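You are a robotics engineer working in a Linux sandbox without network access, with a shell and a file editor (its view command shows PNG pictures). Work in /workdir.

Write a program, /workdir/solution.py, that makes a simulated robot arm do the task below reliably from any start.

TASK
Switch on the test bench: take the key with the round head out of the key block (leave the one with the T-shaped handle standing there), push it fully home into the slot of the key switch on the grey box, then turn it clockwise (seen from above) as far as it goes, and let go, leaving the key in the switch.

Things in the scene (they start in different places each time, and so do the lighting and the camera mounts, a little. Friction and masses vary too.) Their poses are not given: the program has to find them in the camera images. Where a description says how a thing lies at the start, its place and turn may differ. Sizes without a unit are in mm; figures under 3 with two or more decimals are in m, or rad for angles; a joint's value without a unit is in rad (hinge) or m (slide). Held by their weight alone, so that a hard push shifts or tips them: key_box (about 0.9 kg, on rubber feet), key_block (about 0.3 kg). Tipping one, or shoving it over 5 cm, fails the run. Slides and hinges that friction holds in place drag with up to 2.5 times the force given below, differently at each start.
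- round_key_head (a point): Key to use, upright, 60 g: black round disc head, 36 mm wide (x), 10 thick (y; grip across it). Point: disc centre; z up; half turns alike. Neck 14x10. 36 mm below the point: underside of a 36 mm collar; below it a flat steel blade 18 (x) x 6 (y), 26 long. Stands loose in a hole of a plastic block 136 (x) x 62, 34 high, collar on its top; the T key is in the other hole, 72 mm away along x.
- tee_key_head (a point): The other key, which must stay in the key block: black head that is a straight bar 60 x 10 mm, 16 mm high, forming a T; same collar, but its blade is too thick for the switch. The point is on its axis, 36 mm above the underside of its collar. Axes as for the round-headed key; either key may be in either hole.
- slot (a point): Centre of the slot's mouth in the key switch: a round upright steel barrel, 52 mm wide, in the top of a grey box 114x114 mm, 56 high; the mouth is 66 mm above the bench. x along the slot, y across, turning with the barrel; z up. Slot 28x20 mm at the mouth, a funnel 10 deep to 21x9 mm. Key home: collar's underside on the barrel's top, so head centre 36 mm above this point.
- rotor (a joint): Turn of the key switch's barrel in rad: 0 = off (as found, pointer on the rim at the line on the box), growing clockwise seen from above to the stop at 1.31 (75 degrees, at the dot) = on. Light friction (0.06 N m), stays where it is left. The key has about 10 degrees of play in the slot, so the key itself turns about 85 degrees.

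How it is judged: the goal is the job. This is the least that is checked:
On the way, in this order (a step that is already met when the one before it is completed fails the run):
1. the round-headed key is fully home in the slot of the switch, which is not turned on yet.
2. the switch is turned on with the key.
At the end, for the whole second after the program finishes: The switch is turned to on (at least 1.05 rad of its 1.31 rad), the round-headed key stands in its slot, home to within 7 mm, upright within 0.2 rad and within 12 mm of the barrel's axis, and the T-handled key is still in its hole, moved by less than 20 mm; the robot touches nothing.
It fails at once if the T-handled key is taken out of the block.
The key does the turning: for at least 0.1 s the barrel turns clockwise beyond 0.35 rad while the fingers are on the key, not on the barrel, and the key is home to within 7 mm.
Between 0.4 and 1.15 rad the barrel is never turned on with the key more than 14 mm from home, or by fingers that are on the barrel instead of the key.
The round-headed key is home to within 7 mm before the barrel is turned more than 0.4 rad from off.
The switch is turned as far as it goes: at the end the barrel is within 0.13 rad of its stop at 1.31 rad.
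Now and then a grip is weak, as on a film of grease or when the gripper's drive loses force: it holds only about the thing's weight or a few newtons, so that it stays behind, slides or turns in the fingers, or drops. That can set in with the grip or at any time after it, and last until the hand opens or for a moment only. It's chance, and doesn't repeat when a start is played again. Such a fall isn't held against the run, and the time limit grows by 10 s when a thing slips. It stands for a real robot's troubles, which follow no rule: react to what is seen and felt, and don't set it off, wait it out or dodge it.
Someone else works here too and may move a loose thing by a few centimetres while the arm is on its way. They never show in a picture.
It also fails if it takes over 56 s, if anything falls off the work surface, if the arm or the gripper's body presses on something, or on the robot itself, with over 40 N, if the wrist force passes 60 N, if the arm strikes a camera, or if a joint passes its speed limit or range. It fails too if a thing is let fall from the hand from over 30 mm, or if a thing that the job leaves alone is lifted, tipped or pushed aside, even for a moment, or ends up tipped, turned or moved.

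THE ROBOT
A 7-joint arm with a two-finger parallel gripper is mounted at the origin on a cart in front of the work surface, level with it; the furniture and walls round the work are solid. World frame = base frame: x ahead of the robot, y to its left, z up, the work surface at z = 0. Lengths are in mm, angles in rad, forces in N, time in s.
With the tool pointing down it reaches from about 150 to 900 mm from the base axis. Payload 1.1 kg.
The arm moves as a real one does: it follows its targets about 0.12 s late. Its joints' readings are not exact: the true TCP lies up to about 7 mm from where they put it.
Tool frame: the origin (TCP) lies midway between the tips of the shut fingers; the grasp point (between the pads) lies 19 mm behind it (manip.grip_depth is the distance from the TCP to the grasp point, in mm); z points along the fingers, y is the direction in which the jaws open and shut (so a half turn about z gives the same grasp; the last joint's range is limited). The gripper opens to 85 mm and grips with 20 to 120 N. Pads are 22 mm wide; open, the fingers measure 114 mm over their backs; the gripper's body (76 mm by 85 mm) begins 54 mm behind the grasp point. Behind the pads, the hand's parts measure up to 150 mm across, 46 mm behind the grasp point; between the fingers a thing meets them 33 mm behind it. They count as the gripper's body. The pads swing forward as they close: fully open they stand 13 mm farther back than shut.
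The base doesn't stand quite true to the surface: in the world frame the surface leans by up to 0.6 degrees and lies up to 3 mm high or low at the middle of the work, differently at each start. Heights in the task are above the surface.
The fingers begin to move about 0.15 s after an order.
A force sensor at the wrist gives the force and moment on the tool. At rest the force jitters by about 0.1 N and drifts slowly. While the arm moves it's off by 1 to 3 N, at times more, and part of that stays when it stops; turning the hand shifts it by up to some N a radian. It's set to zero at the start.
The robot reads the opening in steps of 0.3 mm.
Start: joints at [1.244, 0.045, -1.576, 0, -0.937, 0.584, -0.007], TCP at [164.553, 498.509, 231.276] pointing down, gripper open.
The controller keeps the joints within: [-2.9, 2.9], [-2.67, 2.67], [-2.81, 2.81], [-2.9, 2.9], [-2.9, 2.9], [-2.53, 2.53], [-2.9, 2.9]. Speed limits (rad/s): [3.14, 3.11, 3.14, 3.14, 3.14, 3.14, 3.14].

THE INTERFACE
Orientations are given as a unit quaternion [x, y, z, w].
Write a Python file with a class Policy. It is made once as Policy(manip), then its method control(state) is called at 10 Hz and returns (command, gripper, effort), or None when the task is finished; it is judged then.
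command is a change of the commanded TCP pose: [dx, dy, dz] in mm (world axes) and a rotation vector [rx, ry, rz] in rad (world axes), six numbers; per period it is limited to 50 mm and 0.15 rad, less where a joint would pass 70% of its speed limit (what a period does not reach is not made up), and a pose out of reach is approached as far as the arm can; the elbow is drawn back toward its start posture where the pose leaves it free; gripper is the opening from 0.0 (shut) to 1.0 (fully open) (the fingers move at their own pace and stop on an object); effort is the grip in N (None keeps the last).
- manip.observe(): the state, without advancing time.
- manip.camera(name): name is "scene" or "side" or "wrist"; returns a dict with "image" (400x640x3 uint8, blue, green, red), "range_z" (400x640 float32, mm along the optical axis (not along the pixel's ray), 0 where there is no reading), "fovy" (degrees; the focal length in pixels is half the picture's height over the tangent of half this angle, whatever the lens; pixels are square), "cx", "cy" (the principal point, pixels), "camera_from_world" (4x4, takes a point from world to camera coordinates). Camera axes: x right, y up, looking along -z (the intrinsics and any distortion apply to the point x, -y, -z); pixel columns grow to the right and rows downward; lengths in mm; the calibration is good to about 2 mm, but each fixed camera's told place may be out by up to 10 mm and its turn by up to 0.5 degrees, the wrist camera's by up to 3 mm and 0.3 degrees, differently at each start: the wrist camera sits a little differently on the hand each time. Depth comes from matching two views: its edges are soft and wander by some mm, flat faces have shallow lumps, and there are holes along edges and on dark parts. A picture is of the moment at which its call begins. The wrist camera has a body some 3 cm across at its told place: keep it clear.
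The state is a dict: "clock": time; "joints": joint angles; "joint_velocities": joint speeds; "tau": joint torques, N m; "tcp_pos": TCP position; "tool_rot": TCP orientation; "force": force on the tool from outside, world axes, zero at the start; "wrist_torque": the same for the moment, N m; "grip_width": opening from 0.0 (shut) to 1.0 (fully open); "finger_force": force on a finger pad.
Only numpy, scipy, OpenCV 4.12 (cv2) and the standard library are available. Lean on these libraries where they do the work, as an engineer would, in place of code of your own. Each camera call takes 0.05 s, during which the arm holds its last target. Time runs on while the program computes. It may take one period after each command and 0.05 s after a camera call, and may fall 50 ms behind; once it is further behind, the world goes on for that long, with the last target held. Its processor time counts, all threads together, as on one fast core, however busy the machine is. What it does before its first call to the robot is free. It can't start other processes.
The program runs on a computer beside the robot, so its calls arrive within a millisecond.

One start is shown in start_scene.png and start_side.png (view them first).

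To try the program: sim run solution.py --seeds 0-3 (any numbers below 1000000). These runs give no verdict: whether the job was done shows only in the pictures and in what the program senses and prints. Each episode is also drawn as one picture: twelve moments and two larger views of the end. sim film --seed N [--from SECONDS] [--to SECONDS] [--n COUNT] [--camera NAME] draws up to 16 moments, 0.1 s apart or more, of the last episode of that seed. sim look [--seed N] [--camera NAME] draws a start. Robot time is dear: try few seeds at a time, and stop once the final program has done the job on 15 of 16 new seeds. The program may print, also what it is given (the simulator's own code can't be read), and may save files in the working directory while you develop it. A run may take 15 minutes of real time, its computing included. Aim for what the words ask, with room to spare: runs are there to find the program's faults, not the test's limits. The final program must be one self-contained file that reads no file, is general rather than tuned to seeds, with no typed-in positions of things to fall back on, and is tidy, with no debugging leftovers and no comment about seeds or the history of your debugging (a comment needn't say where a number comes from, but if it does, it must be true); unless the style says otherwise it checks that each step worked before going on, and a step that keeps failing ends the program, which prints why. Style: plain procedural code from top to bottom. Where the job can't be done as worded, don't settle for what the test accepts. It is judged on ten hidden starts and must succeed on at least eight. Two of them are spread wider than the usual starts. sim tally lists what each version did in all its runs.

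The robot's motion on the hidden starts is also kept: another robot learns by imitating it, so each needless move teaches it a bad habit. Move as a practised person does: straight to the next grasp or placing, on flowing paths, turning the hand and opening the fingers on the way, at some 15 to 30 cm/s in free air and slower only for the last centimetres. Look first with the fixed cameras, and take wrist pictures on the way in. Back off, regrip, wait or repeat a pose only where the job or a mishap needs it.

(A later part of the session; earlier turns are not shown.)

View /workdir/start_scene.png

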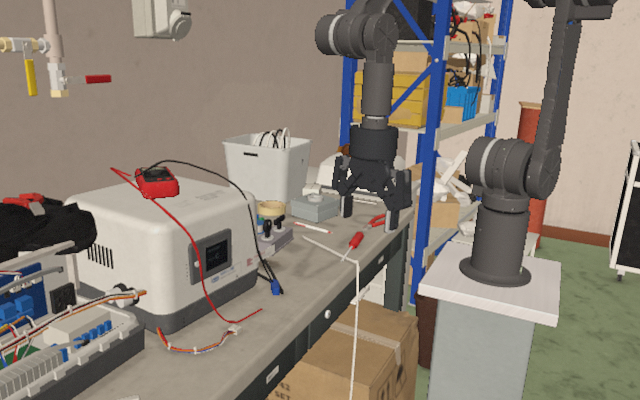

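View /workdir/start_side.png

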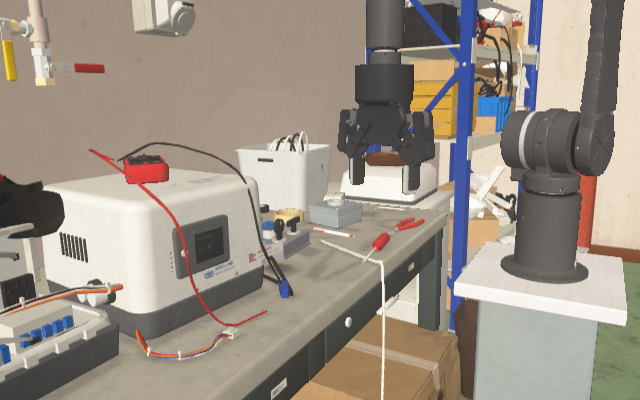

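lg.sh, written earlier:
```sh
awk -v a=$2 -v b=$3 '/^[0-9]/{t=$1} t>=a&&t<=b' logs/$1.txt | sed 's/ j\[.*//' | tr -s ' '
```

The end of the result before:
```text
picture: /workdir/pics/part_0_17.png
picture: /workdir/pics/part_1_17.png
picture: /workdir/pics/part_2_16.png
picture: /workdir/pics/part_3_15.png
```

View /workdir/pics/part_0_17.png

View /workdir/pics/part_2_16.png

View /workdir/pics/part_3_15.png

```bash
cd /workdir; bash lg.sh 01001637 7.3 10.6 | grep -v -e standing -e switch| cut -c1-150; grep -e fallen logs/98979595.txt | grep -v None
```

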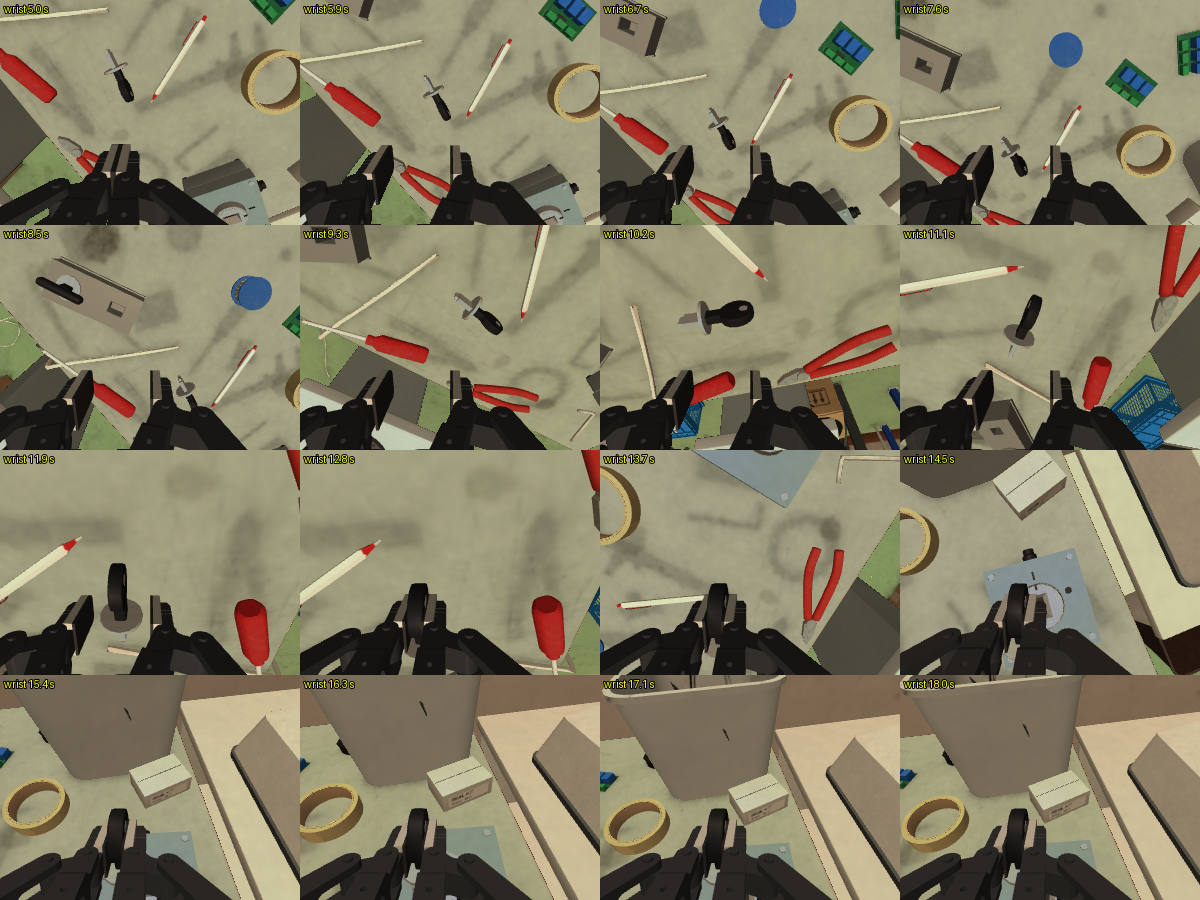

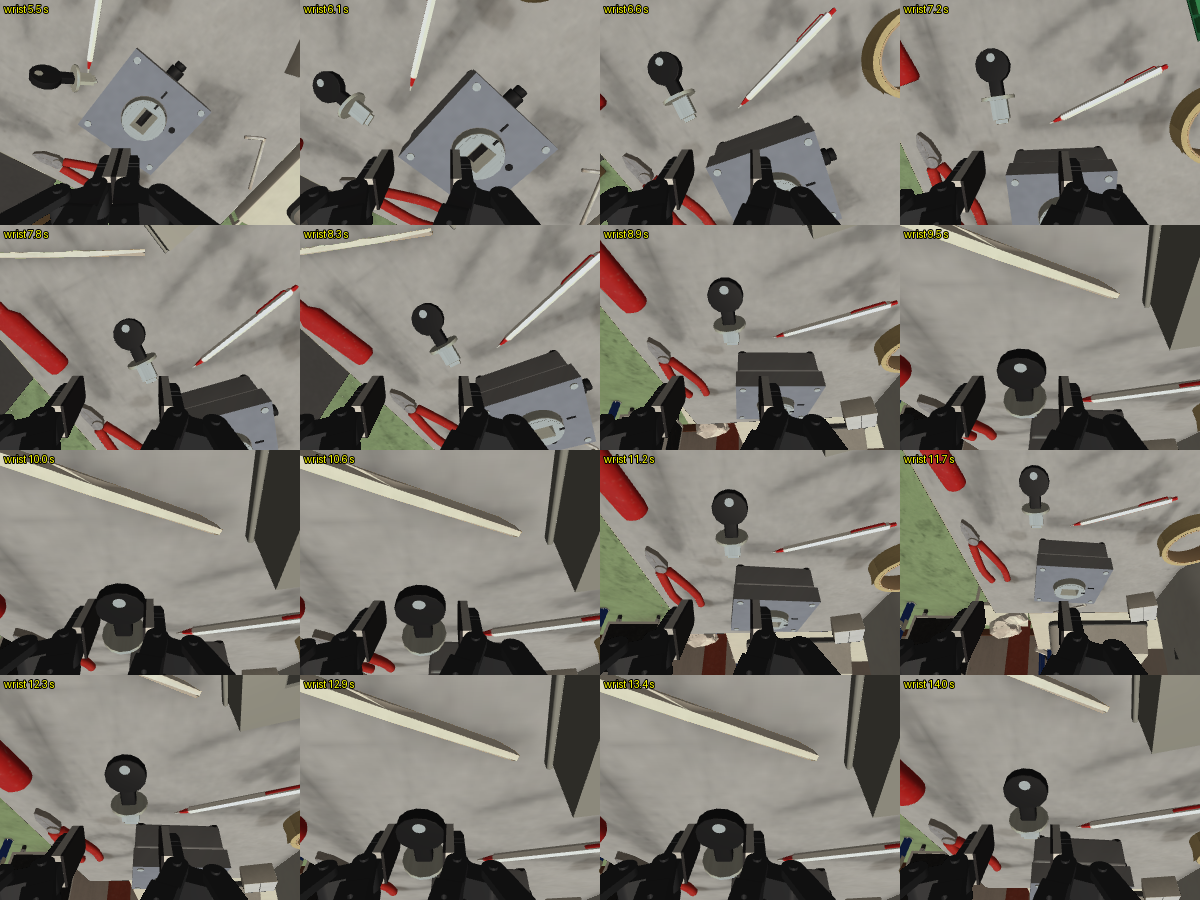

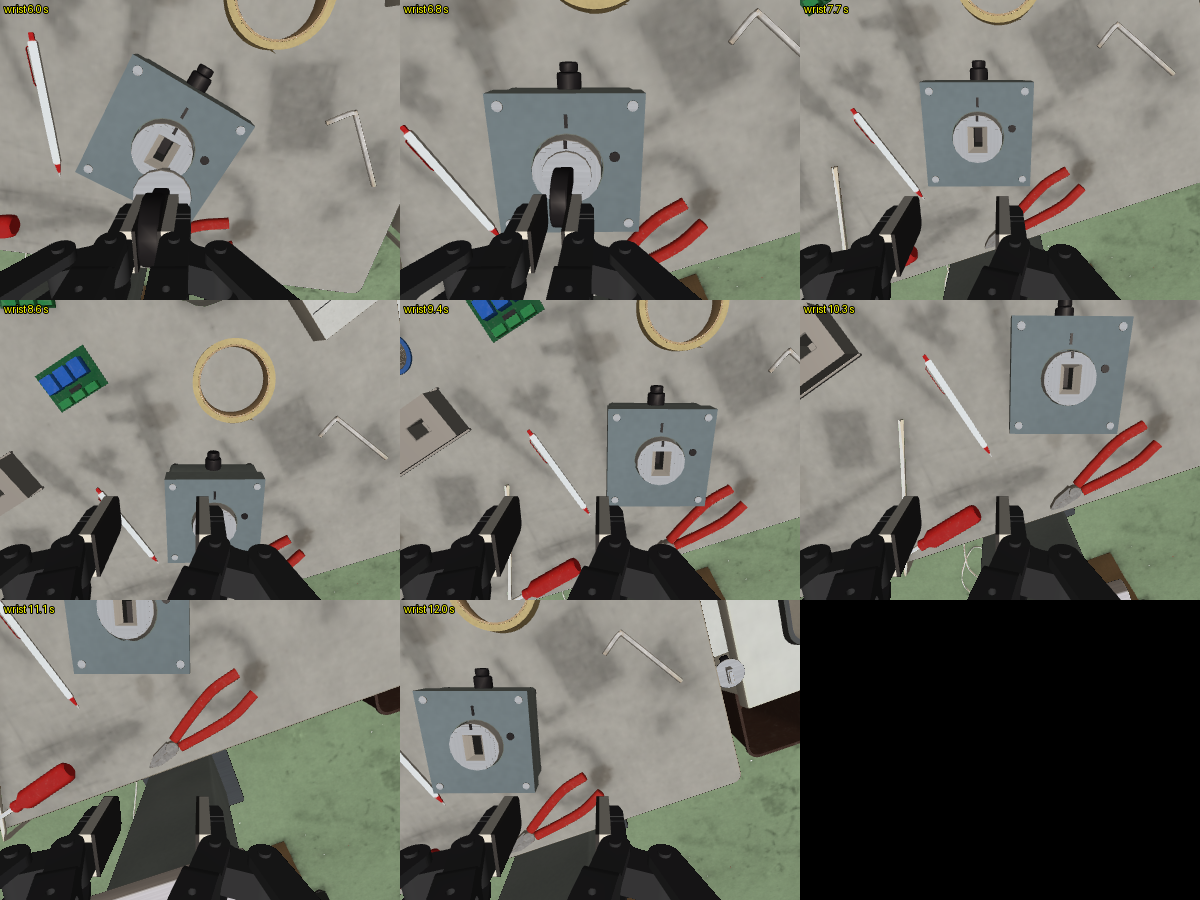

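```text
7.38 reach_fo cmd[472.16 -35.16 98.11 1.33 0.1 -0.01] tcp[482.7 -55.1 98.6] F[ 0.8 -0.6 0.3] T[ 0.04 -0.01 0.01] w53.9 ff0 j[-0.07 0.06 -1.84 -0.06 -0
 find_fallen_key: None
 find_fallen_key: head=[ 549.36 -140.11 39.1 ] turn=[3.06 0.21 0.07] share=0.92
 grip_for_fallen_key: None
7.59 reach_fo cmd[467.08 -24.39 98.11 1.22 0.11 -0.02] tcp[472.4 -31. 98.8] F[-0.5 -0.9 0.5] T[ 0.01 0. -0.01] w53.9 ff0 j[ 0.01 0.04 -1.87 -0.1 -0.86
7.69 reach_fo cmd[465.59 -21.23 98.11 1.09 0.1 -0.01] tcp[469.9 -24.3 98.7] F[ 0.8 0.5 -0.9] T[ 0.11 -0.01 -0. ] w53.9 ff0 j[ 0.03 0.04 -1.87 -0.11 -0
 find_fallen_key: None
 find_fallen_key: head=[469.81 -22.49 11.11] turn=[2.99 0.04 1.82] share=0.98
 grip_for_fallen_key: head=[ 6. 0. -7.94] turn=[-1.29 0.1 -1.91] by_rim=1.0
7.92 reach_fo cmd[468.21 -26.29 101.37 1. 0.11 -0. ] tcp[464.8 -21.2 99.1] F[-0.3 -0.2 -0.3] T[ 0.08 0.02 -0.01] w53.9 ff0 j[ 0.03 0.04 -1.86 -0.1 -0.
8.02 reach_fo cmd[470.99 -31.84 102.94 0.97 0.14 0.01] tcp[466.5 -23.6 101.5] F[-1. -0.8 0.2] T[ 0.02 0. -0.02] w53.9 ff0 j[ 0.03 0.06 -1.84 -0.1 -0.8
 find_fallen_key: head=[465.45 -20.38 10.59] turn=[-3.14 -0.01 1.82] share=1.0
 grip_for_fallen_key: head=[ 6. 0. -8.12] turn=[-1.57 0. -1.92] by_rim=1.0
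8.17 reach_fo cmd[466.67 -30.99 102.62 0.99 0.18 0.02] tcp[469.8 -28.1 103.3] F[-0.4 -0.7 0.2] T[ 0.05 -0.06 -0.03] w53.9 ff0 j[ 0.02 0.09 -1.81 -0.11
8.27 reach_fo cmd[465.45 -29.92 102.3 1.05 0.24 0.03] tcp[466.6 -30.8 103.2] F[-0.8 -0.8 -0. ] T[ 0.04 -0.06 -0.02] w53.9 ff0 j[ 0.04 0.11 -1.79 -0.13
 find_fallen_key: head=[465.71 -20.56 10.59] turn=[3.14 0.01 1.82] share=0.99
8.42 reach_fo cmd[465.73 -30.09 102.25 1.16 0.31 0. ] tcp[465.6 -29.6 102.2] F[-1.6 -0.8 -0.5] T[ 0.12 -0.04 -0.03] w53.9 ff0 j[ 0.09 0.13 -1.78 -0.19
8.52 reach_fo cmd[465.73 -30.09 102.25 1.29 0.39 -0.01] tcp[468. -30. 104.3] F[ 0.1 -0.7 0.5] T[ 0.14 -0.1 -0.01] w53.9 ff0 j[ 0.15 0.14 -1.78 -0.26 -
 find_fallen_key: head=[465.37 -20.24 10.11] turn=[-3.14 0.01 1.82] share=1.0
8.67 reach_fo cmd[465.45 -29.78 101.82 1.42 0.47 -0.02] tcp[466.9 -28.7 104.9] F[ 0.3 -0.7 1.1] T[ 0.21 -0.08 0. ] w53.9 ff0 j[ 0.23 0.14 -1.81 -0.35 
8.77 reach_fo cmd[465.45 -29.78 101.82 1.51 0.55 -0.02] tcp[466.8 -29.2 104.8] F[ 0.5 -1. 0.8] T[ 0.23 -0.08 0. ] w53.9 ff0 j[ 0.29 0.14 -1.83 -0.42 -
 find_fallen_key: head=[464.28 -20. 9.81] turn=[-3.14 -0. 1.82] share=1.0
8.92 reach_fo cmd[464.91 -29.67 92.09 1.57 0.6 0.01] tcp[466.5 -28. 103.3] F[ 0.3 -0.4 1.5] T[ 0.28 -0.07 -0. ] w53.9 ff0 j[ 0.36 0.15 -1.86 -0.5 -0.9
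9.02 reach_fo cmd[464.35 -29.55 72.6 1.59 0.61 0.01] tcp[466.2 -28.3 95.9] F[1.2 0.6 2.6] T[ 0.26 -0.02 0.02] w53.9 ff0 j[ 0.39 0.17 -1.88 -0.54 -0.91
 find_fallen_key: head=[464.31 -20.16 9.67] turn=[-3.14 -0.01 1.82] share=0.99
9.17 reach_fo cmd[464.31 -29.7 44.61 1.58 0.6 0.01] tcp[464.5 -28.7 72.3] F[-0.1 -0.4 2.6] T[ 0.24 -0.04 0.01] w53.9 ff0 j[ 0.4 0.21 -1.9 -0.56 -0.89 
9.27 reach_fo cmd[464.31 -29.7 24.12 1.58 0.6 0.01] tcp[465.2 -27.7 51. ] F[ 0.5 -0.6 0.9] T[ 0.33 -0.06 0.02] w53.9 ff0 j[ 0.4 0.24 -1.91 -0.57 -0.87
 find_fallen_key: head=[464.01 -20.47 9.53] turn=[-3.14 0.01 1.82] share=1.0
9.42 reach_fo cmd[464.03 -30.01 11.1 1.57 0.6 -0.01] tcp[463.4 -28.7 25.1] F[0.5 0.5 0.7] T[ 0.32 -0.03 -0. ] w53.9 ff0 j[ 0.4 0.29 -1.92 -0.57 -0.84 
9.52 reach_fo cmd[464.03 -30.01 6.23 1.57 0.6 -0.01] tcp[464.2 -29.3 15. ] F[ 0.4 -0.3 0.3] T[ 0.32 -0.04 -0.01] w53.9 ff0 j[ 0.4 0.3 -1.93 -0.58 -0.8
9.62 close_fi cmd[464.03 -30.01 6.23 1.57 0.6 -0.01] tcp[463.6 -29.6 8.9] F[ 0.1 -0.1 0.6] T[ 0.34 -0.04 0.02] w53.9 ff0 j[ 0.4 0.31 -1.94 -0.59 -0.82
9.72 close_fi cmd[464.03 -30.01 6.23 1.57 0.6 -0.01] tcp[464. -29.4 7.5] F[ 0.1 -0.2 1. ] T[ 0.33 -0.03 0.02] w48.2 ff0 j[ 0.4 0.31 -1.94 -0.59 -0.82 
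9.82 close_fi cmd[464.03 -30.01 6.23 1.57 0.6 -0.01] tcp[464.4 -29.4 7.5] F[-0.4 0.9 7.6] T[-0.09 0.08 -0.1 ] w33.6 ff43 j[ 0.4 0.31 -1.94 -0.59 -0.82
9.92 close_fi cmd[464.03 -30.01 6.23 1.57 0.6 -0.01] tcp[464.5 -29.6 7.6] F[-0. 0.8 5.1] T[ 0.12 0.02 -0.04] w33.2 ff49 j[ 0.4 0.31 -1.94 -0.59 -0.82 
10.02 close_fi cmd[464.03 -30.01 6.23 1.57 0.6 -0.01] tcp[464.6 -29.6 7.5] F[-0.7 0.6 5.7] T[ 0.02 0.12 -0.1 ] w33.2 ff49 j[ 0.4 0.31 -1.94 -0.59 -0.8
10.12 close_fi cmd[464.03 -30.01 6.23 1.57 0.6 -0.01] tcp[464.6 -29.7 7.5] F[-1. 1.1 7.9] T[-0.15 0.13 -0.09] w33.2 ff49 j[ 0.4 0.31 -1.94 -0.59 -0.82
10.22 close_fi cmd[464.03 -30.01 6.23 1.57 0.6 -0.01] tcp[464.6 -29.7 7.4] F[-0.6 1.4 9.1] T[-0.24 0.15 -0.1 ] w33.2 ff50 j[ 0.4 0.31 -1.94 -0.59 -0.8
10.32 close_fi cmd[464.03 -30.01 6.23 1.57 0.6 -0.01] tcp[464.6 -29.7 7.4] F[-1. 1.5 9.5] T[-0.27 0.17 -0.12] w33.2 ff50 j[ 0.4 0.31 -1.94 -0.59 -0.82
10.42 open_fin cmd[464.03 -30.01 6.23 1.57 0.6 -0.01] tcp[464.6 -29.6 7.4] F[-1.1 1.5 10.2] T[-0.33 0.19 -0.13] w33.2 ff50 j[ 0.4 0.31 -1.94 -0.59 -0.
10.52 open_fin cmd[464.03 -30.01 6.23 1.57 0.6 -0.01] tcp[465. -29.3 6.9] F[0.6 0.3 1.1] T[ 0.34 -0.06 0.02] w39.2 ff0 j[ 0.4 0.31 -1.94 -0.59 -0.82 0
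 find_fallen_key: None
      find_fallen_key: head=[ 476.94 -123.14   18.3 ] turn=[-0.5  -0.16  3.12] share=0.9
      find_fallen_key: head=[ 525.71 -195.02   15.06] turn=[-1.49  0.01 -3.13] share=0.9
```

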